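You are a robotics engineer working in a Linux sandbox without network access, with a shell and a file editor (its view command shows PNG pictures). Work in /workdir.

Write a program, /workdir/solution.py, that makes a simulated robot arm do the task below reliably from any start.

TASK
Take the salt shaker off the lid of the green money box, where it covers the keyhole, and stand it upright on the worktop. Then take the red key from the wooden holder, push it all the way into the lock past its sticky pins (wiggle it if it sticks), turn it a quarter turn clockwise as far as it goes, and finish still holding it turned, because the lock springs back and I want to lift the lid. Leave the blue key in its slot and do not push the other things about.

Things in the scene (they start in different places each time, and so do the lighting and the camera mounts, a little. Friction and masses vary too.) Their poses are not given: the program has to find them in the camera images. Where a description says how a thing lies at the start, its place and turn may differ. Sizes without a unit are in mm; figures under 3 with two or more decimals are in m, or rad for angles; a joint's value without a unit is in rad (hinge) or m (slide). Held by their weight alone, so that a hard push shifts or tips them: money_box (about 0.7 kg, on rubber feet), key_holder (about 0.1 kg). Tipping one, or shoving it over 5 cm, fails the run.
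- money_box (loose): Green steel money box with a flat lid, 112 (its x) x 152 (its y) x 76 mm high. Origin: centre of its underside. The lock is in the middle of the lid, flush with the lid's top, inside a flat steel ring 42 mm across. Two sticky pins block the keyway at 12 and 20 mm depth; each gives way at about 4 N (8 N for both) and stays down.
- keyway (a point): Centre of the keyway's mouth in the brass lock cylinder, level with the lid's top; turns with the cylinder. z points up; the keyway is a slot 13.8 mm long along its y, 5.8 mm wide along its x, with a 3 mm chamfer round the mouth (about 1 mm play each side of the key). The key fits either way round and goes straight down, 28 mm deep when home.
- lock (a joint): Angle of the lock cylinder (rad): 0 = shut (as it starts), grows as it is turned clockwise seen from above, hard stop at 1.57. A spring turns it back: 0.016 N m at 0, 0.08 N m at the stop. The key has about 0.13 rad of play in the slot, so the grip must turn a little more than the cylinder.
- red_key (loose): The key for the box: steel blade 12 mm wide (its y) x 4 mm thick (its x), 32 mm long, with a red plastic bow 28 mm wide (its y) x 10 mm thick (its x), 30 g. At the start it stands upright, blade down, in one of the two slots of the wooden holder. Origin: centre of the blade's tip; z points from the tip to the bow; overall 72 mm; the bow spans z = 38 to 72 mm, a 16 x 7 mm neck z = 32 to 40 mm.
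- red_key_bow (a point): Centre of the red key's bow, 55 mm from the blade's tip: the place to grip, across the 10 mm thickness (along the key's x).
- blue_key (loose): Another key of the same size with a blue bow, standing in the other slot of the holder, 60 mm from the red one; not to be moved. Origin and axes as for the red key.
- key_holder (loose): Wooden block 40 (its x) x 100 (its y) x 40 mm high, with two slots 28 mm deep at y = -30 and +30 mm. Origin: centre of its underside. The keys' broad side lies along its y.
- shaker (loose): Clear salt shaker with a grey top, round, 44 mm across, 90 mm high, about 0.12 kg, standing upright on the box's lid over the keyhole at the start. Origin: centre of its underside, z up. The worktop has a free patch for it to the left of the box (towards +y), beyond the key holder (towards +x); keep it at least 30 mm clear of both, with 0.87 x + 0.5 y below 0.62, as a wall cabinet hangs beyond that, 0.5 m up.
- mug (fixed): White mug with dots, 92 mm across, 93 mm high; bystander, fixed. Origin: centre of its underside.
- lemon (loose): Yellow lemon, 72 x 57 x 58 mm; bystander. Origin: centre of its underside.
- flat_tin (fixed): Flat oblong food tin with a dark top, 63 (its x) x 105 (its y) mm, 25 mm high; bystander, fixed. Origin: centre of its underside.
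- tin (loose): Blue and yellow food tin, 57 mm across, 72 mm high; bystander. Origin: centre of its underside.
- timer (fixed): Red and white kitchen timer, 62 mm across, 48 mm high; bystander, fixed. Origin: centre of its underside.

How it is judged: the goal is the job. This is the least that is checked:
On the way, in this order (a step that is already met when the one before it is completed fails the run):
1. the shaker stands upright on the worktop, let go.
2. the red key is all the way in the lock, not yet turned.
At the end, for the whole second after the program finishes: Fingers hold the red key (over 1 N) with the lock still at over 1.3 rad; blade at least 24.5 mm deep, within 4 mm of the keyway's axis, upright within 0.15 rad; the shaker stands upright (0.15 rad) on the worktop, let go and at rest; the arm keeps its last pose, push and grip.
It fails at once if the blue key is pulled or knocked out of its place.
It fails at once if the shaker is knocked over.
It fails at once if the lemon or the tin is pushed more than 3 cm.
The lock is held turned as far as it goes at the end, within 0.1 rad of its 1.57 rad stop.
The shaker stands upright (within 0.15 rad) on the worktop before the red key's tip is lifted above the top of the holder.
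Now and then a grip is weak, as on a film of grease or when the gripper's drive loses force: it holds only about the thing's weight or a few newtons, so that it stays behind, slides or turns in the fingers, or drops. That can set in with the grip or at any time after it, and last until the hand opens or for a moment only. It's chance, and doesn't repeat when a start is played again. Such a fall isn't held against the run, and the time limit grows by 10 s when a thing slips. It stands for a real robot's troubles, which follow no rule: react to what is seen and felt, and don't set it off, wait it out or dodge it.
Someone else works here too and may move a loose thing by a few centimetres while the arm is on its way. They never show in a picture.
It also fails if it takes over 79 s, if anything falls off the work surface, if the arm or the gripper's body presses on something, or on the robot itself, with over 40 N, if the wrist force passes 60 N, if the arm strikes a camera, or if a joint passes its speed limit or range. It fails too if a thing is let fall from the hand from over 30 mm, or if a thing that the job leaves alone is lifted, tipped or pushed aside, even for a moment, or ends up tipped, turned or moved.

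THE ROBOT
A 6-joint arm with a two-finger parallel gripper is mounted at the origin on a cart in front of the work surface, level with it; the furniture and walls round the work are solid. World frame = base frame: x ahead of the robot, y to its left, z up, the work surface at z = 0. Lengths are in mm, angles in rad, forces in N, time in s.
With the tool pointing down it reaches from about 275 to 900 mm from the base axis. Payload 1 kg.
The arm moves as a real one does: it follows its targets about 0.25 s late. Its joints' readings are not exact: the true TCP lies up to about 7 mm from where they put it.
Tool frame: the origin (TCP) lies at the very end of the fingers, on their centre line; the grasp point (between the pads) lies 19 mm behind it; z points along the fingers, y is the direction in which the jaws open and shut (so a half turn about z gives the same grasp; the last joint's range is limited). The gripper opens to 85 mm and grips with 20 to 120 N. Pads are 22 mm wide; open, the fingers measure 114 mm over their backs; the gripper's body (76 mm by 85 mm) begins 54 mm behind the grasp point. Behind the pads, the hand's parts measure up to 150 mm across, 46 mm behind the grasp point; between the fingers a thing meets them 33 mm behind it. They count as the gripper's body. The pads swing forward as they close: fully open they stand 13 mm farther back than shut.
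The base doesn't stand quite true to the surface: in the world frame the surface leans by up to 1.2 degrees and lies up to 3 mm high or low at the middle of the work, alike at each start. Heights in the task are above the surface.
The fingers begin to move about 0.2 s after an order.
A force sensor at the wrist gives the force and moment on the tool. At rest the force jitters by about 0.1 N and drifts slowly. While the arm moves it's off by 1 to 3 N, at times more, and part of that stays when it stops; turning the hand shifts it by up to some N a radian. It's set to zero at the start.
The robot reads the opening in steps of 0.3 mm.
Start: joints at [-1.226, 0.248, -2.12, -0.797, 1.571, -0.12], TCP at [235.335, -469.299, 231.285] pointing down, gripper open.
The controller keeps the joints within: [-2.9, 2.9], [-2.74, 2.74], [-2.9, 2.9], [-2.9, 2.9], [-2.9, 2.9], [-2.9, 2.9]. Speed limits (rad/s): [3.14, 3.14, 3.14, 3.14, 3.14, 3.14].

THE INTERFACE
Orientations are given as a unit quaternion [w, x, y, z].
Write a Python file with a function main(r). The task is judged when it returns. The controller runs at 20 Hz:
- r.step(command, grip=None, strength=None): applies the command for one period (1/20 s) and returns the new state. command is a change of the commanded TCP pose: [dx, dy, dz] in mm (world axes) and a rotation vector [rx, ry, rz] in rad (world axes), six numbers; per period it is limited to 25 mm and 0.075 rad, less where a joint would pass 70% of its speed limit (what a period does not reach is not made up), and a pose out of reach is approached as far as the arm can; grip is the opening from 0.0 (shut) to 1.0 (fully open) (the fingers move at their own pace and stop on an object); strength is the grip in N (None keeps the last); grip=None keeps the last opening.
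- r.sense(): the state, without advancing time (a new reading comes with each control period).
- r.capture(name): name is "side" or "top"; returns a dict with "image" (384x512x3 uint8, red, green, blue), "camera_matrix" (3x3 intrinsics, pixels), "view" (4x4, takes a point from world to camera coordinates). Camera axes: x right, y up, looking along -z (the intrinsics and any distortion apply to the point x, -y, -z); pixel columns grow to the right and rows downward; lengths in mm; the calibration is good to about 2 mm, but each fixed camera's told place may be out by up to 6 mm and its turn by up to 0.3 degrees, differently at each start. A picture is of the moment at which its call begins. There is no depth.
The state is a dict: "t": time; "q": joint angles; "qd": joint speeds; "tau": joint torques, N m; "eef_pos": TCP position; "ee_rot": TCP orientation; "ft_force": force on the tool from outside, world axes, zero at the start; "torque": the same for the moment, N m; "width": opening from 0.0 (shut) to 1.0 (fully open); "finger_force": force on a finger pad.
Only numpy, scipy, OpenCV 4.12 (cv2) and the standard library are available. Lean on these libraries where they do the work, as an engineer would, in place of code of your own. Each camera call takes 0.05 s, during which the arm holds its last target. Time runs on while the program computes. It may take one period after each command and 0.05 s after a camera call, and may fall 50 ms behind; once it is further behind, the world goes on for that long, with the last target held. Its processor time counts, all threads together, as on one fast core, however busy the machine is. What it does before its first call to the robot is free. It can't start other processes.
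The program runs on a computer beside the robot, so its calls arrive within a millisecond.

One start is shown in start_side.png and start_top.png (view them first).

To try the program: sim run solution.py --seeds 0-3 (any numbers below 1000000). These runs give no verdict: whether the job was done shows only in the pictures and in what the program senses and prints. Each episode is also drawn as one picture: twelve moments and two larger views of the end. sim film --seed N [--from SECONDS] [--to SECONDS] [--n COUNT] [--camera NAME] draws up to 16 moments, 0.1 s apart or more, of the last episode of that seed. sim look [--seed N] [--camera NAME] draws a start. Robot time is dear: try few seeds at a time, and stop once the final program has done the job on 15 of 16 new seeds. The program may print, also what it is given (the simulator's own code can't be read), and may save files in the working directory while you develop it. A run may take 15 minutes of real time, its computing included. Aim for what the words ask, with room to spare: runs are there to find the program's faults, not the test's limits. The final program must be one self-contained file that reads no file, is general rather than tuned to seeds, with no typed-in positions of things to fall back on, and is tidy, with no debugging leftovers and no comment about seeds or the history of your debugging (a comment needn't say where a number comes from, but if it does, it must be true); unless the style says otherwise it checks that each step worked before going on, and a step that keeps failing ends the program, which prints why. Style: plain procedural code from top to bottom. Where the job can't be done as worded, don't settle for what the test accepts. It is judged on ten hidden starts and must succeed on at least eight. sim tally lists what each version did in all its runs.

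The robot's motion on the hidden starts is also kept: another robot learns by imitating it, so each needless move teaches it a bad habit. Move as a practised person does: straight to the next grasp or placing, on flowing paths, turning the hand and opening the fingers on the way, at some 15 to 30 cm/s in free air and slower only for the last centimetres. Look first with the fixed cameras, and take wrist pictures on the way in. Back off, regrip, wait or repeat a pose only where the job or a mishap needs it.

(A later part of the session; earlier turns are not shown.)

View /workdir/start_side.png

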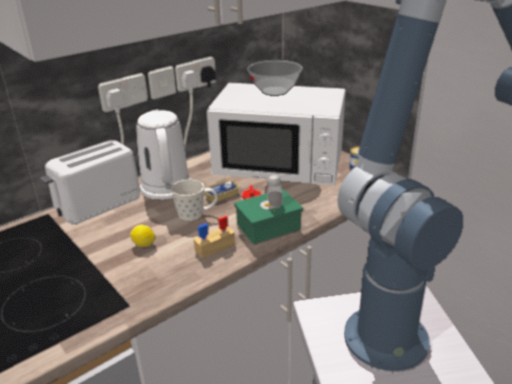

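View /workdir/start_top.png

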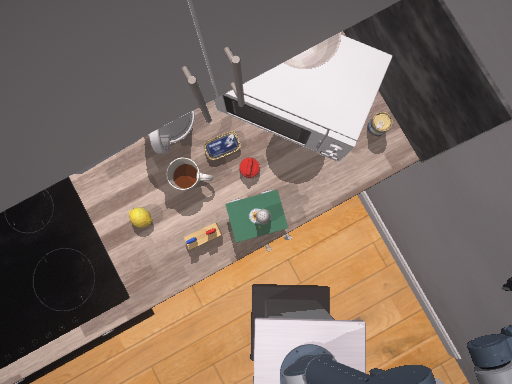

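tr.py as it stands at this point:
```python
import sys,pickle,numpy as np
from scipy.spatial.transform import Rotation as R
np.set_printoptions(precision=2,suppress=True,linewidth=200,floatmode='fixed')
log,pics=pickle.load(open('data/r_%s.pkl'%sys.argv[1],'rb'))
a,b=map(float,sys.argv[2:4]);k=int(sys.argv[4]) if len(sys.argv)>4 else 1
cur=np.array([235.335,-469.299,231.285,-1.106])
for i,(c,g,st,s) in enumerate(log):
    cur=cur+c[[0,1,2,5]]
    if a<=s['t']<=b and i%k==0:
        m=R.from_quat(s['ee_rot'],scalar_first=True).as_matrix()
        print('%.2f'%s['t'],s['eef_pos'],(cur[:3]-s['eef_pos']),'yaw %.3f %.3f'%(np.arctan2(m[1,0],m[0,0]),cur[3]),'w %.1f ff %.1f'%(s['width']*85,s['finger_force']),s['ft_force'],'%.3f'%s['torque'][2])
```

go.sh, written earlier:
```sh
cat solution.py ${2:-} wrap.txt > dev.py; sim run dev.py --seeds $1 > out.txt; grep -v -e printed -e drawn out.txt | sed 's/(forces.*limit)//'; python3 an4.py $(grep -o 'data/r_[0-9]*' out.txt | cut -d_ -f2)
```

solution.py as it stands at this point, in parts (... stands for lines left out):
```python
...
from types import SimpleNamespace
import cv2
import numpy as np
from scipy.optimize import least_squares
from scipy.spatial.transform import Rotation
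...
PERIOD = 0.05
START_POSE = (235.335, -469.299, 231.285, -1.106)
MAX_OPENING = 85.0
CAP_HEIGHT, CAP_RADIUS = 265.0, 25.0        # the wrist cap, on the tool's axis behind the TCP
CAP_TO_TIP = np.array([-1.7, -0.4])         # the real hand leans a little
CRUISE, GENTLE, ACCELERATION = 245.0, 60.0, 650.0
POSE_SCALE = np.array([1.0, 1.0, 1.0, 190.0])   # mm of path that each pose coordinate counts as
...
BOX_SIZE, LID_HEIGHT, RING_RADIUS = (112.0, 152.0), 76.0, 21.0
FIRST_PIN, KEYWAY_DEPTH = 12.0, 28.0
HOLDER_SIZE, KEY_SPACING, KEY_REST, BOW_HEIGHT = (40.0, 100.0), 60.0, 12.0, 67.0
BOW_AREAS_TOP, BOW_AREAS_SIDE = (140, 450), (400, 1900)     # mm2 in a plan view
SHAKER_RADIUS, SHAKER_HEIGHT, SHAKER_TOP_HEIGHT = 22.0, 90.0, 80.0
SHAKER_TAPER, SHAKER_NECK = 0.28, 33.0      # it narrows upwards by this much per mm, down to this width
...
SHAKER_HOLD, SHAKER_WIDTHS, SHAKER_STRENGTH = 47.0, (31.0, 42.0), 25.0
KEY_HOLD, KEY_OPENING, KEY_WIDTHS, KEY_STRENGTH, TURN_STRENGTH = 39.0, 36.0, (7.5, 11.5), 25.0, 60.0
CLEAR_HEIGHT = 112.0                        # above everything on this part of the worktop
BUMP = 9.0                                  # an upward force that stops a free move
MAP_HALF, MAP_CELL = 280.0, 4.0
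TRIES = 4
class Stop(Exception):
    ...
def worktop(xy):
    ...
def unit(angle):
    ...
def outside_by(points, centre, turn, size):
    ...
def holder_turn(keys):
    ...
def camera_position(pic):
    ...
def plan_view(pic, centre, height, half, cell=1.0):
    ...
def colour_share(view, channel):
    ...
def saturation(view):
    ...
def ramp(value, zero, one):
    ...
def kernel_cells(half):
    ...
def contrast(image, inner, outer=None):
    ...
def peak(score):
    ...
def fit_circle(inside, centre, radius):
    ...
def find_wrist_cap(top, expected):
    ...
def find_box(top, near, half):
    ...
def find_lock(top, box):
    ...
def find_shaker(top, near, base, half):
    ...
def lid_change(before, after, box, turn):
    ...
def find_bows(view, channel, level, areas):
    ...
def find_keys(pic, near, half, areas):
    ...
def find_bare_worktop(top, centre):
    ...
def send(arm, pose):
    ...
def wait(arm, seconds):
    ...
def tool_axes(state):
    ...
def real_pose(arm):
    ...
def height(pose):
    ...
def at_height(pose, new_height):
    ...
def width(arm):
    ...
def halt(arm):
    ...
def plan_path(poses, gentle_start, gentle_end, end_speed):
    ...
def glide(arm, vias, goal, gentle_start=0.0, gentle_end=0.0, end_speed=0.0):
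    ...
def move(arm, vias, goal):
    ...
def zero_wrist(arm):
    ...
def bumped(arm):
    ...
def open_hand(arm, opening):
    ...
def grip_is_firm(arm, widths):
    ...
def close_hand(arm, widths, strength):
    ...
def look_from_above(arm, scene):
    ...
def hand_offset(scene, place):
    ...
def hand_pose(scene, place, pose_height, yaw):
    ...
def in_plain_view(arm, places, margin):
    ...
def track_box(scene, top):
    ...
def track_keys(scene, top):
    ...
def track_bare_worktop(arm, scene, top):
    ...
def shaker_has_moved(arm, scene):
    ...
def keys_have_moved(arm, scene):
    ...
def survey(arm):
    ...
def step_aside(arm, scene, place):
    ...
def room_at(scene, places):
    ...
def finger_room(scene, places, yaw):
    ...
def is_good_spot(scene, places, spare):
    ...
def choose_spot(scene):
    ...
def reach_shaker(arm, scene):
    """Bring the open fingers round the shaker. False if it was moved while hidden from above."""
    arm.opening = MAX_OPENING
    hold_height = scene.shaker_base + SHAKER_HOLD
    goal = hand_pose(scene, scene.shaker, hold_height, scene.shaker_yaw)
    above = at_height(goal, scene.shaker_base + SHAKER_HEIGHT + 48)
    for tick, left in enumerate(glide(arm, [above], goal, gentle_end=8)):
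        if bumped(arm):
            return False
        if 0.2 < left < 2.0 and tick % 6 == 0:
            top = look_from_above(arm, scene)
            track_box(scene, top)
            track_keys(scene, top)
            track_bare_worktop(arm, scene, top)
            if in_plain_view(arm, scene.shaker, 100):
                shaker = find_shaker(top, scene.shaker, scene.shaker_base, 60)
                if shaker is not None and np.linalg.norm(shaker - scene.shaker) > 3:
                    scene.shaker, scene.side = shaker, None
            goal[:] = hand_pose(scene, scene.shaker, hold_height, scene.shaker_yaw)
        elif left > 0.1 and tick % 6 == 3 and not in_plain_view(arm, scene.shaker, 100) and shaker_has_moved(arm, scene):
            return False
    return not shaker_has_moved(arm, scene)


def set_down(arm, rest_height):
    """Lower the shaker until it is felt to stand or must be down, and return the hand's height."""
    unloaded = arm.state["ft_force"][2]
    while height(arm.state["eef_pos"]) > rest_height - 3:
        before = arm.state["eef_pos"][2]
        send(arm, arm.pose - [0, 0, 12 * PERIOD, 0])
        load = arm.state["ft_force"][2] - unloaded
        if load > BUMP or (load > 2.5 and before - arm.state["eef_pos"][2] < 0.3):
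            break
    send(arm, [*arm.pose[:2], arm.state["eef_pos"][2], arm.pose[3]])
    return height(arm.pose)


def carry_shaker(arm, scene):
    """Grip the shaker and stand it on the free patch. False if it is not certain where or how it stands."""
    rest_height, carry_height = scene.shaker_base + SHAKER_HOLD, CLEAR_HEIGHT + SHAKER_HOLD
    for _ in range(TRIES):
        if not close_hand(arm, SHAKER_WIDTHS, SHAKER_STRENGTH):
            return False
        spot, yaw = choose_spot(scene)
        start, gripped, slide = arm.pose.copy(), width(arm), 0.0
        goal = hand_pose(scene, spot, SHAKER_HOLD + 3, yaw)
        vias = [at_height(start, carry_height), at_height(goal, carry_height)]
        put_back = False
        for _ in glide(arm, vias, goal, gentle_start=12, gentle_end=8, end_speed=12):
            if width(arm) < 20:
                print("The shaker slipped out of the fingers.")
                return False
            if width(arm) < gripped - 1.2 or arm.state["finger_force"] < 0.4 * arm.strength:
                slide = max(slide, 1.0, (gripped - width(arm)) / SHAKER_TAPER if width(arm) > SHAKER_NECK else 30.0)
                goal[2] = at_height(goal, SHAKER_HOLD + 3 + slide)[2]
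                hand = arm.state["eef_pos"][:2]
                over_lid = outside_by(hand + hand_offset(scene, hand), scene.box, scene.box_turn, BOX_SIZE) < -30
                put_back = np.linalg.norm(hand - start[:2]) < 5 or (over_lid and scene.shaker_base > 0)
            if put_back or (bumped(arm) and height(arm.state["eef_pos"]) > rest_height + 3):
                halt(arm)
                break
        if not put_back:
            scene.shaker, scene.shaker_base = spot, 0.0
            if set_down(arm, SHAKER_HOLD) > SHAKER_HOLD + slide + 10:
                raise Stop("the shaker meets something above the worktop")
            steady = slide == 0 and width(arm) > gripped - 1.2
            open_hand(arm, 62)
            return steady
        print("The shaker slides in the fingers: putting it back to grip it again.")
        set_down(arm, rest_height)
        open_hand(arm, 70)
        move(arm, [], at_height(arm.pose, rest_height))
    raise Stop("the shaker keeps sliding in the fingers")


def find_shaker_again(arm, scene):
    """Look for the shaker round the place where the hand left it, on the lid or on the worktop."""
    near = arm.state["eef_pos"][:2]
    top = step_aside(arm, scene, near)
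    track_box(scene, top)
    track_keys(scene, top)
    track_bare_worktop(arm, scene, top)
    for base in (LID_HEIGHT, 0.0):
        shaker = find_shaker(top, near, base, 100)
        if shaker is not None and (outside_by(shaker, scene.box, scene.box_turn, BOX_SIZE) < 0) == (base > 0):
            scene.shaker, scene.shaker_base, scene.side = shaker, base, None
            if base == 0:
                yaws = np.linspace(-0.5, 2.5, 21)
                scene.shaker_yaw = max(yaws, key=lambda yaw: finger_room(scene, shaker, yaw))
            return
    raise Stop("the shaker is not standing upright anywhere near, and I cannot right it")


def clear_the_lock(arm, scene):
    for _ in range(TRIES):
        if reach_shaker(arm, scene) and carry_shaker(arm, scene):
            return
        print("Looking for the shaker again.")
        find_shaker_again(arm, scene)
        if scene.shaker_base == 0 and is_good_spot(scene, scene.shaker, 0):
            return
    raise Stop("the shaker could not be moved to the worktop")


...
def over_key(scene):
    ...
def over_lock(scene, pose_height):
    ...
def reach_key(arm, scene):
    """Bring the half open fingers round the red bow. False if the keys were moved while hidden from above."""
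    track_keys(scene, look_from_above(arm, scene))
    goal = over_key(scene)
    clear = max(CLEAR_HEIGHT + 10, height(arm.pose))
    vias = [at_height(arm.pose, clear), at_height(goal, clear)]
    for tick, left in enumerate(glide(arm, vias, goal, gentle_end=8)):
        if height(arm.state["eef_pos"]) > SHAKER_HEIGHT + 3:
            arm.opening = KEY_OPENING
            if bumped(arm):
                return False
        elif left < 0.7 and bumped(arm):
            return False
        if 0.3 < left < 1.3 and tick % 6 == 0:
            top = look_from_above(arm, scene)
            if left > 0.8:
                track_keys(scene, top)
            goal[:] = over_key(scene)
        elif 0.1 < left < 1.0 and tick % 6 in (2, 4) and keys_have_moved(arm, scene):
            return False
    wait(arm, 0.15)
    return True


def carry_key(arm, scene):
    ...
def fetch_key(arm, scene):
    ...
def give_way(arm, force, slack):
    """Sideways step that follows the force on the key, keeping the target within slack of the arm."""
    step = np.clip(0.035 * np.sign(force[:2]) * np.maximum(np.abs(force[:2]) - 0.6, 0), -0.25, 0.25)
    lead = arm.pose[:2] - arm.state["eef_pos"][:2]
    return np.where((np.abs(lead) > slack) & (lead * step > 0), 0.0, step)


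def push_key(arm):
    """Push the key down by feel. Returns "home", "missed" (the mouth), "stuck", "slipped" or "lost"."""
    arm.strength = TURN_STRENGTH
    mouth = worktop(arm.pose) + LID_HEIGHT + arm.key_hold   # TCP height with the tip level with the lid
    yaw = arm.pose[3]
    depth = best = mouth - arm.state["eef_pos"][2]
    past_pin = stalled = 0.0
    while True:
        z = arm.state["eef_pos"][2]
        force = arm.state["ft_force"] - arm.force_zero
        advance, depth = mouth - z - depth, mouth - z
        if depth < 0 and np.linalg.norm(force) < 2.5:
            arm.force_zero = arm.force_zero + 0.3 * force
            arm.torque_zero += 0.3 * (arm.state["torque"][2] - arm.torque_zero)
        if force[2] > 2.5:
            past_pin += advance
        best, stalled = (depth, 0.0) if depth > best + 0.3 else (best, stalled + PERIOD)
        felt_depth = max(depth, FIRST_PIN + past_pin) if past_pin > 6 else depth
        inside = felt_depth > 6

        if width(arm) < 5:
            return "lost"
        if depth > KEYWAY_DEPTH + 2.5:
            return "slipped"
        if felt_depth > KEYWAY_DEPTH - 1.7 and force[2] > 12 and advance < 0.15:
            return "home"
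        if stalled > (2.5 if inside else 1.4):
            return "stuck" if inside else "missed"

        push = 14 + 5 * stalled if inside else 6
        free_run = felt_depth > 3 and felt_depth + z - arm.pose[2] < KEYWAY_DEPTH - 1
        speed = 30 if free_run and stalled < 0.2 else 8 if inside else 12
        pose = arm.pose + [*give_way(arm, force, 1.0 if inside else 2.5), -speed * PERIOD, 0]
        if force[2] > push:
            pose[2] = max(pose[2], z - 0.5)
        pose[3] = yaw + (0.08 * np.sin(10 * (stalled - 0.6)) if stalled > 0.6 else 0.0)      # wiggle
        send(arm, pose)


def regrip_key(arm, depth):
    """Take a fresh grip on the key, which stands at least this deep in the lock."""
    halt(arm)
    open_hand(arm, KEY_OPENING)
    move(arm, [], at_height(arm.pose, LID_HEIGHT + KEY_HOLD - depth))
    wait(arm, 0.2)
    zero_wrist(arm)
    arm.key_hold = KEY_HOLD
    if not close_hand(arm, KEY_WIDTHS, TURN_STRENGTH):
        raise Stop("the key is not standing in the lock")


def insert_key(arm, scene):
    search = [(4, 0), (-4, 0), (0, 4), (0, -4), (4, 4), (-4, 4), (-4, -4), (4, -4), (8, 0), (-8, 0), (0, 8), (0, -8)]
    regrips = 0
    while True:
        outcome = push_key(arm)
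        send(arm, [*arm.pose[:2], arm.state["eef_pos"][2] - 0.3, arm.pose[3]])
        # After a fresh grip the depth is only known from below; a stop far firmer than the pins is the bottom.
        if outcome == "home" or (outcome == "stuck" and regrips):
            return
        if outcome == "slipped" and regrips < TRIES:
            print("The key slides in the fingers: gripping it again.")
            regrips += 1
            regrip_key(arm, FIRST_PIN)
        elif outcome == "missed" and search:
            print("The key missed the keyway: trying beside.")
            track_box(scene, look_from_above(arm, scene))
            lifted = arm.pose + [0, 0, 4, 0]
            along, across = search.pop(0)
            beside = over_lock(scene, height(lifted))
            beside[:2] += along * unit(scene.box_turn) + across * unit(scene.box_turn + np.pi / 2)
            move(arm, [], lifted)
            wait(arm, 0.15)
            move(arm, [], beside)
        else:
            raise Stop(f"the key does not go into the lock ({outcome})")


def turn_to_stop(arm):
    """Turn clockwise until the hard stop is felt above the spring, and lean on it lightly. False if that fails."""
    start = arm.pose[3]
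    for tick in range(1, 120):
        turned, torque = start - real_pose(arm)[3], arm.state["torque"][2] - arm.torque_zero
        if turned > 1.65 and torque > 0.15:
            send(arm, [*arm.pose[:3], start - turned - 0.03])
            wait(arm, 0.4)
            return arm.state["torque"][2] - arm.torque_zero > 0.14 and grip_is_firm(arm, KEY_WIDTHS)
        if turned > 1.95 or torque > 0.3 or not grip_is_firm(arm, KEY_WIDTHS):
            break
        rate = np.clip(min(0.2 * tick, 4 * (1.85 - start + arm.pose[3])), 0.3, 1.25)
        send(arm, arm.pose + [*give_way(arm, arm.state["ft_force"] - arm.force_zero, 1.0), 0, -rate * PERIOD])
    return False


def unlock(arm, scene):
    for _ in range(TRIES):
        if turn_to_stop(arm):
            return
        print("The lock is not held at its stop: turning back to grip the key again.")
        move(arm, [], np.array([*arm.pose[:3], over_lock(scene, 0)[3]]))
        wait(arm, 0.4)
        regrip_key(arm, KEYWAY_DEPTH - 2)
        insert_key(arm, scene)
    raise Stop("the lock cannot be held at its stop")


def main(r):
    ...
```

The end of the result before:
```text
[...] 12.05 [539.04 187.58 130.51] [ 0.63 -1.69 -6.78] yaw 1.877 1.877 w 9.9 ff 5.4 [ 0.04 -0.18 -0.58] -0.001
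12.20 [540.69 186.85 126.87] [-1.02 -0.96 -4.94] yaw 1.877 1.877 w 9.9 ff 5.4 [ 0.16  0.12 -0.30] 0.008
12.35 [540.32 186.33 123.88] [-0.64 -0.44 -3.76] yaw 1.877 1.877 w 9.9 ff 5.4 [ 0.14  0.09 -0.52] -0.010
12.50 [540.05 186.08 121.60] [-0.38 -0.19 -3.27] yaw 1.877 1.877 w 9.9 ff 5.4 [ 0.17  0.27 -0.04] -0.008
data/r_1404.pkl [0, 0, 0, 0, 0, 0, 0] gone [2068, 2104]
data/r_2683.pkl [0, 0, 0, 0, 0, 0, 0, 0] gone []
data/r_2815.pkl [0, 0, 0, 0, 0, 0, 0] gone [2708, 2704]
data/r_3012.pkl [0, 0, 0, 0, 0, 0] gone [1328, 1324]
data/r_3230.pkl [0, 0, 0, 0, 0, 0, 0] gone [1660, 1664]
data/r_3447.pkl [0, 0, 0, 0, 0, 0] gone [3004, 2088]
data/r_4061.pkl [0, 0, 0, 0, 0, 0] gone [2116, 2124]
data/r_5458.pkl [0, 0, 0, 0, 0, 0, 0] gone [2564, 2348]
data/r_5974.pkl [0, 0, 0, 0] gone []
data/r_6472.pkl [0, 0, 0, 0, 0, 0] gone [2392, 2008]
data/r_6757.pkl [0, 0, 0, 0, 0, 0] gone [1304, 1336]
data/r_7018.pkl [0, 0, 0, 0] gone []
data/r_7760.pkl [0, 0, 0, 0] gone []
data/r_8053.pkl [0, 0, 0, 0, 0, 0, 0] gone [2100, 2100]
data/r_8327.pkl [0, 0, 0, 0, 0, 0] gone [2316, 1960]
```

```bash
cd /workdir; cat > faults.txt <<'E'


FAULTS = set(open('faults.cfg').read().split())
_m0 = main
def main(r):
    import sys
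    st = SimpleNamespace(closes=0, last=1.0, active=None, z0=0, fake={}, done=set(), t0=0)
    def where():
        f = sys._getframe(); names = []
        while f: names.append(f.f_code.co_name); f = f.f_back
        return names
    def fire(n):
        if n in FAULTS and n not in st.done and st.active is None:
            st.done.add(n); st.active = n; s = r.sense(); st.z0 = s['eef_pos'][2]; st.t0 = s['t']; print('  [fault %s at %.2f]' % (n, s['t']))
    def fix(s):
        s = dict(s); s.update(st.fake); return s
    class Q:
        def capture(q, n): return r.capture(n)
        def sense(q): return fix(r.sense())
        def step(q, c, grip=None, strength=None):
            w = where(); s = r.sense(); h = height(s['eef_pos']); st.fake = {}
            if grip > 0: st.active = None
            else:
                if 'carry_shaker' in w and 'glide' in w:
                    fire('shaker_stays')
                    if h < 66 and c[2] < 0: fire('shaker_drops')
                    if 130 < h < 140 and c[2] < 0: fire('shaker_fake_slide')
                if 'carry_key' in w and 'glide' in w:
                    fire('key_weak'); fire('key_stays')
                if 'push_key' in w and h < 112: fire('pin_slip')
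                if 'turn_to_stop' in w and s['torque'][2] > .045: fire('turn_weak')
            a = st.active; rise = s['eef_pos'][2] - st.z0
            if a == 'shaker_stays':
                true = np.interp(47 + rise, [38, 45, 50, 57, 71, 78, 84, 90], [37.3, 35.2, 33.9, 32.5, 32, 29.9, 23, 0])
                grip = 39 / 85 if rise < 43 else 0; st.fake = dict(finger_force=25., width=true / 85)
            if a == 'shaker_drops': grip = 42 / 85; st.fake = dict(width=0.) if s['t'] > st.t0 + .3 else {}
            if a == 'shaker_fake_slide': st.fake = dict(width=32.3 / 85)
            if a == 'key_weak': st.fake = dict(finger_force=5.)
            if a == 'key_stays':
                grip = 15 / 85 if rise < 36 else 0
                if rise < 36: st.fake = dict(finger_force=25., width=9.5 / 85)
            if a == 'pin_slip': grip = 11.3 / 85
            if a == 'turn_weak': grip = 14 / 85
            return fix(r.step(c, grip=grip, strength=strength))
    g = globals(); sv, fs, fk, ol, ok_, ck = survey, find_shaker, track_keys, over_lock, over_key, track_box
    blind = SimpleNamespace(shaker=False, keys=False, box=False)
    def survey2(arm):
        sc = sv(arm)
        if 'shaker_moved' in FAULTS:
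            sc.shaker = sc.shaker + [0, 25]; blind.shaker = True
            sc.side = dict(sc.side, image=np.roll(sc.side['image'], -10, axis=1))
        if 'shaker_early' in FAULTS: sc.shaker = sc.shaker + [20, 25]
        if 'keys_moved' in FAULTS: sc.keys = sc.keys + [-22, 15]; blind.keys = True
        return sc
    def fs2(*a):
        if 'find_shaker_again' in where(): blind.shaker = False
        return None if blind.shaker else fs(*a)
    def fk2(*a):
        if 'reach_key' not in where() and 'fetch_key' in where(): blind.keys = False
        return False if blind.keys else fk(*a)
    def tb2(sc, top):
        if 'box_moved' in FAULTS and 'carry_key' in where() and not blind.box:
            blind.box = 1; ck(sc, top); sc.box = sc.box + [-20, 22]; return
        if blind.box and blind.box < 3: blind.box += 1; return
        ck(sc, top)
    g.update(survey=survey2, find_shaker=fs2, track_keys=fk2, track_box=tb2)
    if 'miss' in FAULTS: g['over_lock'] = lambda sc, h: ol(sc, h) + [4.5, 4, 0, 0]
    if 'key_long' in FAULTS:
        g['over_key'] = lambda sc: ok_(sc) + [0, 0, 15, 0]; g['KEY_REST'] = 27.; g['KEY_HOLD'] = 24.
    _m0(Q())
E
sed -i 's/g\[.over_key.\] = lambda sc: ok_(sc) + \[0, 0, 15, 0\]; g\[.KEY_REST.\] = 27.; g\[.KEY_HOLD.\] = 24./g["KEY_REST"] = 27./' faults.txt
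echo "shaker_stays key_stays pin_slip turn_weak" > faults.cfg; bash go.sh 14 faults.txt
echo "shaker_moved shaker_drops keys_moved miss" > faults.cfg; bash go.sh 15 faults.txt
echo "shaker_early shaker_fake_slide key_weak key_long box_moved" > faults.cfg; bash go.sh 16 faults.txt
```

```text
seed 14: ran (44.9 s)
  peaks : {'wrist_N': 27.75, 'joint_speed': 0.4}
      [fault shaker_stays at 4.40]
    The shaker slides in the fingers: putting it back to grip it again.
      [fault key_stays at 12.95]
    The key slipped out of the fingers.
    Looking for the red key again.
      [fault pin_slip at 20.55]
    The key slides in the fingers: gripping it again.
      [fault turn_weak at 37.95]
    The lock is not held at its stop: turning back to grip the key again.
    Done: the shaker stands on the worktop and the key is held turned against the stop.
    LOG data/r_2683
1 run
2683 box (array([0.02, 0.27]), np.float64(-0.002)) blue [-0.35 -0.23] shift [-0.42 -0.31] F [-0.24 -0.33  0.14] mouthF 2.3 depth 28.0 turn 1.844 Mz 0.22 ff 63 t 43.5
seed 15: ran (31.5 s)
  peaks : {'wrist_N': 21.23, 'joint_speed': 0.4}
    Looking for the shaker again.
    Looking for the red key again.
    The key missed the keyway: trying beside.
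    The key missed the keyway: trying beside.
    Done: the shaker stands on the worktop and the key is held turned against the stop.
    LOG data/r_4932
1 run
4932 box (array([-1.82,  1.64]), np.float64(-0.006)) blue [0.98 0.1 ] shift [-7.18 -2.85] F [ 1.49 -4.54 -4.5 ] mouthF 11.1 depth 27.3 turn 1.859 Mz 0.24 ff 65 t 30.1
seed 16: ran (25.27 s, 0.07 s of it while the program computed)
  peaks : {'wrist_N': 15.81, 'joint_speed': 0.4}
      [fault shaker_fake_slide at 6.35]
    Looking for the shaker again.
      [fault key_weak at 15.27]
    The grip on the key is weak: gripping it again in the holder.
    Done: the shaker stands on the worktop and the key is held turned against the stop.
    LOG data/r_7838
1 run
7838 box (array([0.02, 0.29]), np.float64(-0.008)) blue [-1.04 -0.51] shift [-0.14 -0.12] F [-0.71 -0.61  4.02] mouthF 19.0 depth 12.5 turn 1.857 Mz 0.26 ff 65 t 23.9
```

```bash
cd /workdir; python3 tr.py 2683 4.2 7.5 3; echo; python3 tr.py 2683 20.4 44 6; echo; python3 tr.py 4932 18 28 4
```

```text
4.25 [524.32  92.31 128.76] [-0.16 -0.42 -0.70] yaw 0.275 0.274 w 43.7 ff 0.0 [0.01 0.27 0.17] -0.005
4.40 [524.88  92.34 129.09] [-0.72 -0.45 -1.02] yaw 0.275 0.274 w 34.4 ff 25.0 [-0.01  0.17  1.64] -0.006
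4.55 [524.89  92.39 129.06] [-0.72 -0.50  5.14] yaw 0.275 0.274 w 34.4 ff 25.2 [-0.30  0.06  3.07] -0.006
4.70 [522.31  92.19 128.75] [ 1.85 -0.30 15.49] yaw 0.275 0.274 w 38.9 ff 0.0 [-0.49  0.06 -1.22] 0.002
4.85 [521.75  92.19 137.27] [ 1.11  7.39 22.06] yaw 0.276 0.314 w 38.9 ff 0.0 [-0.32  0.25 -0.79] -0.008
5.00 [523.76  95.55 151.57] [-1.31 -3.38 -9.62] yaw 0.295 0.279 w 38.9 ff 0.0 [-1.10  0.10  0.64] 0.010
5.15 [523.25  96.08 148.81] [-0.80 -3.91 -8.06] yaw 0.294 0.279 w 38.9 ff 0.0 [ 0.48  1.20 -0.05] -0.003
5.30 [522.71  94.22 143.72] [-0.26 -2.05 -4.77] yaw 0.286 0.279 w 38.9 ff 0.0 [-0.42  0.18 -0.88] -0.006
5.45 [522.67  93.02 140.71] [-0.23 -0.86 -3.56] yaw 0.281 0.279 w 38.9 ff 0.0 [-0.28 -0.38 -0.11] 0.001
5.60 [522.57  92.48 138.44] [-0.13 -0.32 -3.09] yaw 0.280 0.279 w 38.9 ff 0.0 [ 0.42 -0.23 -0.42] 0.003
5.75 [522.53  92.27 136.47] [-0.08 -0.10 -2.92] yaw 0.279 0.279 w 38.9 ff 0.0 [0.26 0.19 0.01] -0.010
5.90 [522.50  92.19 134.59] [-0.06 -0.02 -2.84] yaw 0.279 0.279 w 38.9 ff 0.0 [ 0.18  0.17 -0.43] -0.005
6.05 [522.49  92.17 132.76] [-0.04  0.00 -2.82] yaw 0.279 0.279 w 38.9 ff 0.0 [ 0.28 -0.36  0.21] -0.009
6.20 [522.49  92.16 130.95] [-0.04  0.01 -2.80] yaw 0.279 0.279 w 38.9 ff 0.0 [ 0.46  0.38 -0.07] -0.010
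6.35 [522.48  92.16 129.15] [-0.03  0.01 -2.80] yaw 0.279 0.279 w 38.9 ff 0.0 [-0.39  0.22  0.21] 0.009
6.50 [522.49  92.15 127.35] [-0.04  0.01 -2.80] yaw 0.279 0.279 w 38.9 ff 0.0 [0.09 0.06 0.04] 0.001
6.65 [522.54  92.10 125.60] [-0.09  0.06 -2.85] yaw 0.278 0.279 w 38.9 ff 0.1 [0.40 0.17 0.29] 0.002
6.80 [522.57  92.02 123.89] [-0.12  0.14  1.14] yaw 0.278 0.279 w 38.9 ff 0.2 [ 0.42 -0.16 -0.13] -0.006
6.95 [522.43  92.08 123.74] [0.02 0.09 1.29] yaw 0.278 0.279 w 38.9 ff 0.1 [-0.08  0.05 -0.32] 0.002
7.10 [522.44  92.13 123.77] [0.01 0.04 1.26] yaw 0.278 0.279 w 59.5 ff 0.0 [-0.08  0.09 -0.08] 0.001
7.25 [522.31  92.14 124.17] [0.14 0.02 3.87] yaw 0.279 0.279 w 69.9 ff 0.0 [ 0.22 -0.05 -0.17] 0.006
7.40 [521.89  92.15 126.13] [0.56 0.02 1.91] yaw 0.279 0.279 w 69.9 ff 0.0 [ 0.15 -0.03  0.10] -0.003

20.60 [501.18  91.46 115.74] [ 0.04  0.32 -4.50] yaw 2.289 2.290 w 9.1 ff 64.3 [-0.44 -0.50  0.18] -0.009
20.90 [501.73  91.72 109.29] [-0.52  0.04 -7.05] yaw 2.290 2.290 w 11.2 ff 0.0 [ 0.56 -0.15  0.07] -0.003
21.20 [501.35  91.75 100.21] [-0.14  0.00 -6.97] yaw 2.290 2.290 w 11.2 ff 0.0 [-0.14  0.48 -0.16] 0.000
21.50 [501.27  91.73  93.32] [-0.06  0.03 -2.48] yaw 2.290 2.290 w 11.2 ff 0.0 [ 0.29 -0.13 -0.02] 0.003
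21.80 [501.29  91.74  90.44] [-0.08  0.01 -2.00] yaw 2.290 2.290 w 11.2 ff 0.0 [0.44 0.32 0.15] -0.002
22.10 [501.23  91.76  88.75] [ 0.04 -0.02  0.42] yaw 2.290 2.290 w 11.2 ff 0.0 [0.08 0.14 0.09] 0.001
22.40 [501.22  91.73  88.71] [0.05 0.01 0.46] yaw 2.290 2.290 w 24.5 ff 0.0 [0.19 0.13 0.21] -0.002
22.70 [500.33  91.67  92.52] [ 0.94  0.06 14.43] yaw 2.290 2.290 w 36.0 ff 0.0 [ 0.64  0.15 -0.27] 0.006
23.00 [500.84  91.71 105.89] [0.43 0.02 1.89] yaw 2.290 2.290 w 36.0 ff 0.0 [0.08 0.42 0.06] -0.003
23.30 [501.02  91.72 107.38] [0.25 0.01 0.41] yaw 2.290 2.290 w 15.2 ff 0.0 [-0.05  0.14 -0.10] 0.000
23.60 [501.06  91.66 107.53] [ 0.22  0.07 -4.64] yaw 2.290 2.290 w 9.1 ff 60.4 [-0.15 -0.09  0.11] -0.002
23.90 [501.75  91.35 103.24] [-1.05  0.31 -7.15] yaw 2.289 2.290 w 9.1 ff 61.8 [-6.17 -1.46  8.53] -0.022
24.20 [503.69  91.20  98.20] [-2.98  0.04  0.36] yaw 2.289 2.290 w 9.1 ff 63.7 [-10.66  -2.54  20.11] -0.017
24.50 [503.51  91.10  98.12] [-2.80 -0.27 -4.35] yaw 2.289 2.290 w 9.1 ff 62.2 [-5.40 -1.52  9.97] -0.026
24.80 [503.70  91.02  97.73] [-3.00 -0.51 -0.47] yaw 2.290 2.290 w 9.1 ff 63.5 [-9.84 -1.64 18.34] -0.028
25.10 [503.50  90.98  97.87] [-2.80 -0.67 -3.34] yaw 2.290 2.290 w 9.1 ff 62.2 [-4.77 -0.68  9.91] -0.027
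25.40 [503.73  90.95  97.71] [-3.03 -0.76 -5.58] yaw 2.290 2.290 w 9.1 ff 63.6 [-10.75  -1.27  19.33] -0.022
25.70 [503.54  90.85  97.42] [-2.83 -0.89 -2.10] yaw 2.307 2.290 w 9.1 ff 62.4 [-5.37 -0.48 10.49] -0.050
26.00 [503.50  90.85  97.45] [-2.80 -0.91 -4.53] yaw 2.294 2.290 w 9.1 ff 62.2 [-4.89 -0.17  9.86] -0.003
26.30 [503.79  90.80  96.94] [-3.09 -0.97 -0.48] yaw 2.300 2.290 w 9.1 ff 63.6 [-9.68 -0.88 19.09] -0.055
26.60 [503.53  90.78  97.08] [-2.82 -1.01 -3.34] yaw 2.298 2.290 w 9.1 ff 62.2 [-3.84 -0.13  9.48] -0.005
26.90 [503.76  90.77  96.92] [-3.05 -1.01 -5.58] yaw 2.292 2.290 w 9.1 ff 63.5 [-10.01  -0.99  19.25] -0.006
27.20 [503.61  90.73  96.75] [-2.90 -1.03 -2.11] yaw 2.307 2.290 w 9.1 ff 62.4 [-4.89 -0.73 10.60] -0.040
27.50 [503.56  90.74  96.78] [-2.85 -1.05 -4.55] yaw 2.294 2.290 w 9.1 ff 62.2 [-3.83 -0.28  9.79] -0.004
27.80 [503.88  90.71  96.33] [-3.18 -1.01 -0.46] yaw 2.300 2.369 w 9.1 ff 63.7 [-10.73  -0.81  19.38] -0.064
28.10 [503.55  90.66  96.46] [-2.84 -1.01 -4.43] yaw 2.306 2.290 w 9.1 ff 62.1 [-4.01 -0.85  9.57] -0.003
28.40 [503.88  90.69  96.23] [-3.18 -1.04 -0.50] yaw 2.293 2.290 w 9.1 ff 63.8 [-11.37  -1.21  21.12] 0.003
28.70 [503.53  90.62  96.44] [-2.82 -0.98 -2.29] yaw 2.326 2.338 w 9.1 ff 62.1 [-4.28 -0.56 10.06] -0.054
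29.00 [503.56  90.59  96.42] [-2.86 -1.00 -4.67] yaw 2.276 2.233 w 9.1 ff 62.3 [-5.73 -0.72 11.41] 0.032
29.30 [504.00  90.62  95.70] [-3.30 -1.05 -0.26] yaw 2.301 2.295 w 9.1 ff 64.1 [-11.31  -1.47  22.34] -0.045
29.60 [503.57  90.57  95.84] [-2.87 -1.03 -1.87] yaw 2.301 2.290 w 9.1 ff 61.9 [-2.34 -0.53  7.93] 0.020
29.90 [503.58  90.58  95.84] [-2.87 -1.04 -4.28] yaw 2.293 2.290 w 9.1 ff 61.9 [-2.48 -0.60  7.84] 0.029
30.20 [503.95  90.52  95.45] [-3.25 -0.98 -0.35] yaw 2.335 2.290 w 9.1 ff 64.2 [-12.14  -1.46  23.27] -0.037
30.50 [503.57  90.48  95.63] [-2.87 -0.99 -1.88] yaw 2.303 2.290 w 9.1 ff 62.0 [-3.17 -0.75  8.30] 0.030
30.80 [503.58  90.47  95.64] [-2.88 -1.01 -4.29] yaw 2.293 2.290 w 9.1 ff 62.0 [-2.87 -0.52  8.47] 0.033
31.10 [503.96  90.45  95.26] [-3.26 -0.99 -0.37] yaw 2.335 2.301 w 9.1 ff 64.2 [-12.42  -1.26  23.79] -0.051
31.40 [503.62  90.45  95.44] [-2.92 -1.02 -2.97] yaw 2.304 2.290 w 9.1 ff 62.2 [-4.10 -0.59  9.97] 0.048
31.70 [503.73  90.44  95.35] [-3.03 -1.01 -5.28] yaw 2.293 2.290 w 9.1 ff 63.1 [-7.05 -0.80 16.19] 0.044
32.00 [503.84  90.47  95.30] [-3.14 -1.04 -0.57] yaw 2.326 2.338 w 9.1 ff 63.0 [-7.65 -0.44 14.69] -0.066
32.30 [503.59  90.43  95.44] [-2.89 -1.01 -3.11] yaw 2.276 2.233 w 9.1 ff 62.1 [-2.88 -0.36  8.66] 0.040
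32.60 [503.75  90.43  95.31] [-3.05 -1.01 -5.38] yaw 2.302 2.354 w 9.1 ff 63.2 [-8.06 -0.83 17.06] 0.002
32.90 [503.99  90.43  94.86] [-3.28 -1.07 -0.54] yaw 2.290 2.290 w 9.1 ff 63.6 [-9.67 -1.23 18.43] 0.041
33.20 [503.69  90.44  95.04] [-2.99 -1.07 -3.78] yaw 2.287 2.290 w 9.1 ff 62.2 [-3.18 -0.62  9.19] 0.015
33.50 [503.99  90.44  94.84] [-3.29 -1.07 -0.44] yaw 2.290 2.328 w 9.1 ff 63.9 [-10.87  -1.27  21.55] 0.014
33.80 [503.64  90.39  95.02] [-2.94 -1.03 -1.48] yaw 2.337 2.262 w 9.1 ff 62.2 [-3.47 -0.71  9.44] -0.060
34.10 [503.62  90.38  95.06] [-2.92 -1.01 -3.91] yaw 2.253 2.307 w 9.1 ff 62.0 [-2.73 -0.73  8.82] 0.029
34.40 [503.97  90.40  94.81] [-3.27 -1.03 -6.07] yaw 2.328 2.284 w 9.1 ff 64.1 [-11.31  -1.78  23.37] -0.010
34.70 [503.81  90.40  94.60] [-3.11 -1.04 -2.13] yaw 2.284 2.290 w 9.1 ff 62.4 [-4.05 -1.14 10.41] 0.045
35.00 [503.74  90.40  94.64] [-3.04 -1.04 -4.57] yaw 2.289 2.290 w 9.1 ff 62.1 [-2.81 -1.00  9.04] 0.020
35.30 [504.08  90.40  94.40] [-3.38 -1.04 -0.50] yaw 2.300 2.369 w 9.1 ff 64.1 [-11.19  -1.41  22.25] 0.005
35.60 [503.65  90.34  94.64] [-2.95 -1.01 -2.29] yaw 2.316 2.211 w 9.1 ff 62.1 [-2.79 -0.60  8.80] 0.025
35.90 [503.71  90.31  94.62] [-3.00 -1.00 -4.67] yaw 2.265 2.365 w 9.1 ff 62.1 [-3.86 -0.81  9.90] 0.010
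36.20 [504.12  90.27  94.02] [-3.42 -1.01 -0.26] yaw 2.321 2.219 w 9.1 ff 64.3 [-11.60  -1.63  23.11] -0.024
36.50 [503.75  90.28  94.12] [-3.05 -1.01 -2.96] yaw 2.285 2.290 w 9.1 ff 62.1 [-2.52 -0.67  8.62] 0.026
36.80 [503.88  90.29  94.01] [-3.17 -1.02 -5.26] yaw 2.289 2.290 w 9.1 ff 62.9 [-5.78 -1.01 14.84] 0.014
37.10 [503.93  90.26  93.91] [-3.23 -0.99 -0.95] yaw 2.326 2.338 w 9.1 ff 62.8 [-6.01 -1.40 13.36] 0.004
37.40 [503.72  90.20  94.01] [-3.01 -1.00 -3.45] yaw 2.276 2.233 w 9.1 ff 62.2 [-3.12 -1.20  9.91] 0.050
37.70 [503.96  90.19  93.85] [-3.26 -1.03 -5.69] yaw 2.302 2.354 w 9.1 ff 63.6 [-9.00 -0.76 19.85] 0.010
38.00 [504.40  90.04  93.41] [-3.70 -1.01 -0.36] yaw 2.310 2.275 w 9.1 ff 63.7 [-8.91 -1.78 18.52] 0.047
38.30 [502.99  89.46  92.70] [-2.28 -0.47  0.35] yaw 2.223 2.152 w 13.9 ff 0.0 [-0.10 -0.11  0.90] -0.005
38.60 [501.88  89.44  93.04] [-1.18 -0.46  0.01] yaw 2.211 2.287 w 13.9 ff 0.0 [-0.08  0.53 -0.11] 0.001
38.90 [501.13  89.22  93.04] [-0.43 -0.24  0.02] yaw 2.279 2.290 w 13.9 ff 0.0 [ 0.06  0.25 -0.04] -0.013
39.20 [500.84  89.03  93.09] [0.10 0.07 0.02] yaw 2.288 2.286 w 13.9 ff 0.0 [ 0.02 -0.05 -0.19] 0.002
39.50 [500.69  88.96  92.96] [0.26 0.13 0.14] yaw 2.287 2.286 w 27.2 ff 0.0 [ 0.01  0.01 -0.07] -0.001
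39.80 [500.63  88.95  93.43] [0.32 0.15 0.35] yaw 2.286 2.286 w 36.0 ff 0.0 [ 0.15 -0.03 -0.06] 0.005
40.10 [500.57  88.95  93.56] [0.38 0.15 0.22] yaw 2.286 2.286 w 22.7 ff 0.0 [ 0.14  0.02 -0.26] -0.002
40.40 [500.73  89.22  93.70] [ 0.22 -0.05 -2.22] yaw 2.286 2.286 w 9.1 ff 62.0 [ 0.82  1.19 -0.18] -0.018
40.70 [501.59  89.57  92.80] [-0.76 -0.24 -3.72] yaw 2.286 2.286 w 9.1 ff 63.3 [-2.76  1.58  8.02] 0.015
41.00 [502.44  90.00  91.38] [-1.85 -0.48 -0.20] yaw 2.286 2.286 w 9.1 ff 64.5 [-6.34  2.11 14.86] -0.011
41.30 [502.28  89.99  91.45] [-1.68 -0.11 -0.27] yaw 2.240 2.071 w 9.1 ff 63.6 [-4.22  2.33  9.06] 0.021
41.60 [501.86  89.80  91.51] [-1.26  0.45 -0.33] yaw 1.975 1.696 w 9.1 ff 63.4 [-4.09  1.54  8.89] 0.047
41.90 [501.98  89.98  91.55] [-1.38  0.49 -0.37] yaw 1.613 1.321 w 9.1 ff 63.2 [-2.43  1.85  6.22] 0.063
42.20 [502.16  90.13  91.62] [-1.56  0.71 -0.44] yaw 1.239 0.946 w 9.1 ff 62.8 [-1.05  2.42  4.67] 0.072
42.50 [502.38  90.23  91.71] [-1.76  0.98 -0.53] yaw 0.864 0.603 w 9.1 ff 62.5 [0.99 2.26 2.77] 0.095
42.80 [502.54  90.19  91.77] [-1.70  1.07 -0.59] yaw 0.585 0.474 w 9.1 ff 62.2 [3.19 1.63 0.69] 0.086
43.10 [502.70  90.20  91.80] [-1.46  1.06 -0.62] yaw 0.458 0.445 w 9.1 ff 62.3 [2.28 1.81 1.66] 0.203
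43.40 [502.68  90.31  91.78] [-1.44  0.95 -0.60] yaw 0.440 0.445 w 9.1 ff 62.5 [4.00 0.53 2.97] 0.234

18.05 [462.57 367.19 154.57] [ 17.07 -48.67   1.54] yaw 2.558 2.421 w 9.6 ff 30.4 [-1.36  0.02  1.09] 0.021
18.25 [476.79 326.42 155.78] [ 17.01 -49.31   0.46] yaw 2.444 2.305 w 9.6 ff 30.4 [ 0.09 -1.79 -1.27] 0.012
18.50 [493.98 276.49 156.22] [ 17.51 -51.23   0.19] yaw 2.304 2.163 w 9.6 ff 30.4 [ 0.74  0.17 -0.30] 0.019
18.70 [508.45 234.64 156.46] [ 17.20 -50.84   0.09] yaw 2.188 2.048 w 9.6 ff 30.4 [ 0.60 -0.23  0.03] 0.021
18.95 [525.94 183.72 156.67] [ 17.51 -52.00   0.04] yaw 2.047 1.903 w 9.6 ff 30.4 [-1.04 -0.73  0.35] 0.028
19.20 [542.01 132.55 157.03] [ 13.63 -36.70 -10.47] yaw 1.906 1.804 w 9.6 ff 30.4 [-1.13 -1.29  0.56] 0.021
19.40 [551.82 105.18 148.75] [  4.40 -11.14 -14.84] yaw 1.831 1.800 w 9.6 ff 30.4 [ 0.37 -0.71  0.52] 0.021
19.65 [557.26  95.83 134.96] [ -1.18  -2.29 -10.77] yaw 1.805 1.800 w 9.1 ff 64.0 [-0.28 -0.73  0.80] 0.011
19.85 [556.52  94.18 126.33] [-0.44 -0.64 -4.54] yaw 1.801 1.800 w 9.1 ff 64.0 [-0.59 -0.41 -0.08] 0.015
20.05 [556.40  93.73 122.78] [-0.31 -0.18 -3.39] yaw 1.800 1.800 w 9.1 ff 64.0 [-0.41 -0.75 -0.02] 0.012
20.25 [557.37  93.66 121.27] [-1.28 -0.12 -4.29] yaw 1.800 1.800 w 9.1 ff 65.1 [-1.54 -0.33  5.49] 0.020
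20.45 [558.68  93.72 121.22] [-2.68 -0.18 -0.53] yaw 1.800 1.800 w 9.1 ff 65.9 [-2.26 -0.41  9.73] 0.006
20.65 [558.67  93.72 121.24] [-2.67 -0.17 -0.52] yaw 1.800 1.800 w 9.1 ff 65.8 [-1.92 -0.66  9.13] 0.002
20.85 [558.57  93.70 121.30] [-2.58 -0.16 -0.51] yaw 1.800 1.838 w 9.1 ff 65.4 [-0.56 -0.41  6.87] 0.023
21.05 [558.53  93.67 121.30] [-2.53 -0.13 -2.91] yaw 1.835 1.848 w 9.1 ff 65.3 [-0.35 -0.32  6.84] 0.001
21.25 [558.64  93.69 121.27] [-2.64 -0.15 -5.28] yaw 1.824 1.722 w 9.1 ff 65.4 [-0.93 -0.60  8.19] 0.014
21.45 [559.37  93.73 121.27] [-3.37 -0.19 -0.50] yaw 1.761 1.817 w 9.1 ff 65.7 [-0.15 -0.36  8.72] 0.018
21.70 [558.80  93.67 121.32] [-2.81 -0.12  0.51] yaw 1.827 1.875 w 9.1 ff 65.3 [ 0.20 -0.73  6.20] 0.020
21.90 [556.78  93.56 121.38] [-0.78 -0.02  3.62] yaw 1.863 1.875 w 9.1 ff 64.8 [-0.02 -0.02  1.91] 0.020
22.10 [555.24  93.50 122.98] [1.61 0.19 2.01] yaw 1.872 1.858 w 9.1 ff 64.4 [-0.25 -0.72  0.25] 0.022
22.30 [555.31  93.52 123.40] [4.49 0.68 1.55] yaw 1.851 1.800 w 9.1 ff 64.4 [-0.30 -0.19 -0.09] 0.017
22.50 [559.06  93.71 125.81] [ 0.75  0.49 -2.67] yaw 1.814 1.800 w 9.1 ff 64.4 [ 0.05 -0.47  0.21] 0.011
22.70 [559.16  93.72 123.79] [ 0.65  0.48 -3.05] yaw 1.802 1.800 w 9.1 ff 64.4 [-0.54 -0.59 -0.29] 0.012
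22.90 [559.85  93.79 121.46] [-0.04  0.41 -3.11] yaw 1.800 1.800 w 9.1 ff 64.5 [-0.48 -0.30  1.99] 0.016
23.10 [562.01  93.94 121.27] [-2.26  0.26 -0.46] yaw 1.799 1.800 w 9.1 ff 65.8 [-2.72 -0.53  9.87] -0.000
23.30 [562.38  93.95 121.26] [-2.69  0.25 -0.50] yaw 1.799 1.800 w 9.1 ff 65.9 [-2.56 -0.50 10.24] 0.020
23.50 [562.33  93.95 121.32] [-2.64  0.25 -0.52] yaw 1.799 1.800 w 9.1 ff 65.6 [-1.36 -0.46  8.09] 0.022
23.70 [562.26  93.93 121.34] [-2.57  0.27 -0.50] yaw 1.821 1.873 w 9.1 ff 65.4 [-0.54 -0.88  7.25] 0.007
23.90 [562.24  93.92 121.35] [-2.54  0.28 -1.11] yaw 1.839 1.739 w 9.1 ff 65.3 [-0.35 -0.13  6.19] 0.007
24.10 [562.26  93.93 121.36] [-2.56  0.27 -3.51] yaw 1.768 1.778 w 9.1 ff 65.3 [-0.09 -0.52  6.30] 0.018
24.30 [562.61  93.96 121.26] [-2.92  0.24 -0.26] yaw 1.790 1.875 w 9.1 ff 65.9 [-2.52 -0.44 10.30] 0.003
24.55 [562.52  93.90 121.42] [-2.82  0.31  3.57] yaw 1.857 1.875 w 9.1 ff 65.0 [ 0.86 -0.20  4.23] 0.028
24.75 [559.18  93.79 121.83] [0.02 0.30 3.15] yaw 1.870 1.870 w 9.1 ff 64.4 [-0.31 -0.19 -0.73] 0.014
24.95 [559.78  93.78 124.88] [-7.11 -1.31  0.02] yaw 1.862 1.807 w 9.1 ff 64.4 [ 0.49 -0.71  0.18] 0.014
25.15 [553.63  93.47 124.24] [-1.66 -1.18 -0.55] yaw 1.824 1.800 w 9.1 ff 64.4 [-0.78 -0.67 -0.20] 0.014
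25.35 [552.32  93.27 124.20] [-0.36 -0.98 -2.91] yaw 1.807 1.800 w 9.1 ff 64.4 [-0.56 -0.51 -0.15] 0.019
25.55 [552.78  92.66 123.65] [-0.81 -0.37 -4.76] yaw 1.802 1.800 w 9.1 ff 64.4 [-0.27 -0.65  0.29] 0.013
25.75 [552.23  92.25 119.94] [-0.26  0.05 -3.45] yaw 1.800 1.800 w 9.1 ff 64.4 [-0.30 -0.91  0.07] 0.024
25.95 [553.10  91.49 118.20] [-1.14  0.77 -4.11] yaw 1.799 1.800 w 9.1 ff 65.2 [-2.13 -2.13  5.97] 0.019
26.15 [552.05  90.74 116.09] [-0.22  1.32 -1.55] yaw 1.799 1.800 w 9.1 ff 64.2 [-0.08 -3.48 -0.02] 0.020
26.35 [552.41  90.82 114.81] [-0.56  0.86 -5.38] yaw 1.799 1.800 w 9.1 ff 64.3 [ 0.75 -4.41  1.05] 0.022
26.55 [552.09  91.29 109.97] [-0.19 -0.15 -6.53] yaw 1.799 1.800 w 9.1 ff 64.3 [ 0.42 -4.95  1.57] 0.036
26.75 [552.71  91.54 105.20] [-0.80 -0.86 -7.76] yaw 1.800 1.800 w 9.1 ff 65.1 [-0.32 -3.93  4.93] 0.010
26.95 [552.79  91.42  99.62] [-0.90 -1.00 -5.98] yaw 1.800 1.800 w 9.1 ff 65.7 [-2.32 -3.42  9.28] 0.009
27.15 [552.80  91.35  95.66] [-1.02 -0.99 -3.63] yaw 1.800 1.800 w 9.1 ff 65.7 [-2.16 -3.14  9.26] -0.002
27.35 [552.80  91.33  93.62] [-1.03 -1.04 -3.19] yaw 1.800 1.800 w 9.1 ff 65.7 [-2.30 -3.07  9.21] 0.004
27.55 [553.01  91.34  92.88] [-1.23 -1.05 -0.24] yaw 1.800 1.800 w 9.1 ff 67.0 [-8.14 -3.30 18.37] -0.020
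27.75 [553.05  91.36  92.84] [-1.28 -1.07 -0.20] yaw 1.790 1.695 w 9.1 ff 67.2 [-8.68 -3.08 19.19] 0.004
27.95 [553.30  91.35  92.89] [-1.53 -1.06 -0.25] yaw 1.693 1.460 w 9.1 ff 66.7 [-5.51 -3.73 15.52] 0.045
```

```bash
cd /workdir; python3 - <<'E'
s=open('solution.py').read()
def rep(a,b):
    global s
    assert s.count(a)==1,(s.count(a),a)
    s=s.replace(a,b)
a=s.index('def push_key');b=s.index('def regrip_key')
s=s[:a]+'''def push_key(arm, depth_known):
    """Push the key down by feel. Returns "home", "missed" (the mouth), "stuck", "slipped" or "lost".

    After a fresh grip only the least depth is known; a stop far firmer than both pins is then the bottom.
    """
    arm.strength = TURN_STRENGTH
    mouth = worktop(arm.pose) + LID_HEIGHT + arm.key_hold       # TCP height with the tip level with the lid
    yaw = arm.pose[3]
    depth = reached = mouth - arm.state["eef_pos"][2]
    past_pin = stalled = 0.0
    while True:
        z = arm.state["eef_pos"][2]
        force = arm.state["ft_force"] - arm.force_zero
        advance, depth = mouth - z - depth, mouth - z
        if depth < 0 and np.linalg.norm(force) < 2.5:
            arm.force_zero = arm.force_zero + 0.3 * force
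            arm.torque_zero += 0.3 * (arm.state["torque"][2] - arm.torque_zero)

        # The travel against the pins gives the depth even if the key has slid out of the fingers a little.
        past_pin += advance if force[2] > 2.5 else 0.0
        felt_depth = max(depth, FIRST_PIN + past_pin) if past_pin > 6 else depth
        inside, deep_enough = felt_depth > 6, felt_depth > KEYWAY_DEPTH - 1.7
        reached, stalled = (depth, 0.0) if depth > reached + (2.0 if inside else 0.3) else (reached, stalled + PERIOD)

        if width(arm) < 5:
            return "lost"
        if advance < 0.15 and ((deep_enough and force[2] > 12) or (not depth_known and force[2] > 17)):
            return "home"
        if depth > KEYWAY_DEPTH + 2.5:
            return "slipped"
        if stalled > (3.0 if inside else 1.4):
            return "stuck" if inside else "missed"

        free_run = depth_known and force[2] < 11 and 3 < felt_depth < KEYWAY_DEPTH - 1 - (z - arm.pose[2])
        speed = 30 if free_run else 8 if inside else 12
        pose = arm.pose + [*give_way(arm, force, 1.6 if inside else 2.5), -speed * PERIOD, 0]
        if force[2] > (18 + 3 * stalled if inside else 6):
            pose[2] = max(pose[2], z - 0.5)
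        wiggle = 0.08 * np.sin(10 * (stalled - 0.8)) if stalled > 0.8 else 0.0
        send(arm, [*pose[:3], yaw + wiggle])


'''+s[b:]
rep("""        outcome = push_key(arm)
""","""        outcome = push_key(arm, depth_known=regrips == 0)
""")
rep("""        # After a fresh grip the depth is only known from below; a stop far firmer than the pins is the bottom.
        if outcome == "home" or (outcome == "stuck" and regrips):""","""        if outcome == "home":""")
rep("arm.force_zero, 1.0)","arm.force_zero, 1.6)")
rep("""        if height(arm.state["eef_pos"]) > SHAKER_HEIGHT + 3:
            arm.opening = KEY_OPENING
            if bumped(arm):
                return False
        elif left < 0.7 and bumped(arm):
            return False
""","""        if bumped(arm):
            return False
        if height(arm.state["eef_pos"]) > SHAKER_HEIGHT + 3:
            arm.opening = KEY_OPENING
""")
rep("for _ in glide(arm, vias, goal, gentle_start=12, gentle_end=8, end_speed=12):","for left in glide(arm, vias, goal, gentle_start=16, gentle_end=8, end_speed=12):")
rep("""if put_back or (bumped(arm) and height(arm.state["eef_pos"]) > rest_height + 3):""","""if put_back or (left < 1.0 and bumped(arm)):""")
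rep("""unloaded = arm.state["ft_force"][2]""","""unloaded = min(arm.state["ft_force"][2], 1.0)""")
open('solution.py','w').write(s)
f=open('faults.txt').read()
f=f.replace("    _m0(Q())","""    cs = choose_spot
    def cs2(sc):
        if 'near_box' in FAULTS and 'nb' not in st.done:
            st.done.add('nb'); return sc.box + unit(sc.box_turn + np.pi / 2) * (76 + 22 + 14), sc.box_turn + np.pi / 2
        return cs(sc)
    g['choose_spot'] = cs2
    _m0(Q())""")
open('faults.txt','w').write(f)
E
echo "near_box shaker_fake_slide pin_slip" > faults.cfg; bash go.sh 2 faults.txt;  bash go.sh 17-20
```

```text
seed 2: ran (31.57 s, 0.07 s of it while the program computed)
  peaks : {'wrist_N': 24.03, 'joint_speed': 0.4}
      [fault shaker_fake_slide at 6.40]
    Looking for the shaker again.
      [fault pin_slip at 23.12]
    The key slides in the fingers: gripping it again.
    Done: the shaker stands on the worktop and the key is held turned against the stop.
    LOG data/r_3230
1 run
3230 box (array([0.05, 0.17]), np.float64(-0.001)) blue [-0.5  -0.79] shift [-0.28 -0.1 ] F [0.1  0.13 0.36] mouthF 0.2 depth 20.0 turn 1.838 Mz 0.21 ff 63 t 30.2
seed 17: ran (18.25 s)
  peaks : {'wrist_N': 19.09, 'joint_speed': 0.4}
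    Done: the shaker stands on the worktop and the key is held turned against the stop.
    LOG data/r_4351
seed 18: ran (18.8 s)
  peaks : {'wrist_N': 19.89, 'joint_speed': 0.4}
    Done: the shaker stands on the worktop and the key is held turned against the stop.
    LOG data/r_6700
seed 19: ran (18.7 s)
  peaks : {'wrist_N': 21.35, 'joint_speed': 0.4}
    Done: the shaker stands on the worktop and the key is held turned against the stop.
    LOG data/r_2542
seed 20: ran (17.85 s)
  peaks : {'wrist_N': 19.95, 'joint_speed': 0.4}
    Done: the shaker stands on the worktop and the key is held turned against the stop.
    LOG data/r_6608
4 run
4351 box (array([-0.83,  0.21]), np.float64(-0.002)) blue [-0.65 -0.32] shift [-0.69 -0.13] F [ 0.19 -0.11  0.19] mouthF 0.2 depth 26.6 turn 1.841 Mz 0.20 ff 65 t 16.9
6700 box (array([0.24, 0.06]), np.float64(-0.005)) blue [-0.09 -0.13] shift [-0.04 -0.14] F [-0.26  0.14  0.  ] mouthF 0.2 depth 27.2 turn 1.862 Mz 0.26 ff 66 t 17.4
2542 box (array([-0.16,  0.37]), np.float64(0.004)) blue [ 0.04 -0.14] shift [-0.19 -0.26] F [-0.94 -0.56  0.12] mouthF 1.2 depth 27.3 turn 1.855 Mz 0.22 ff 65 t 17.3
6608 box (array([0.13, 0.38]), np.float64(-0.005)) blue [-0.38 -0.13] shift [ 0.06 -0.62] F [ 0.74 -0.85  0.49] mouthF 0.7 depth 26.8 turn 1.836 Mz 0.18 ff 65 t 16.4
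```

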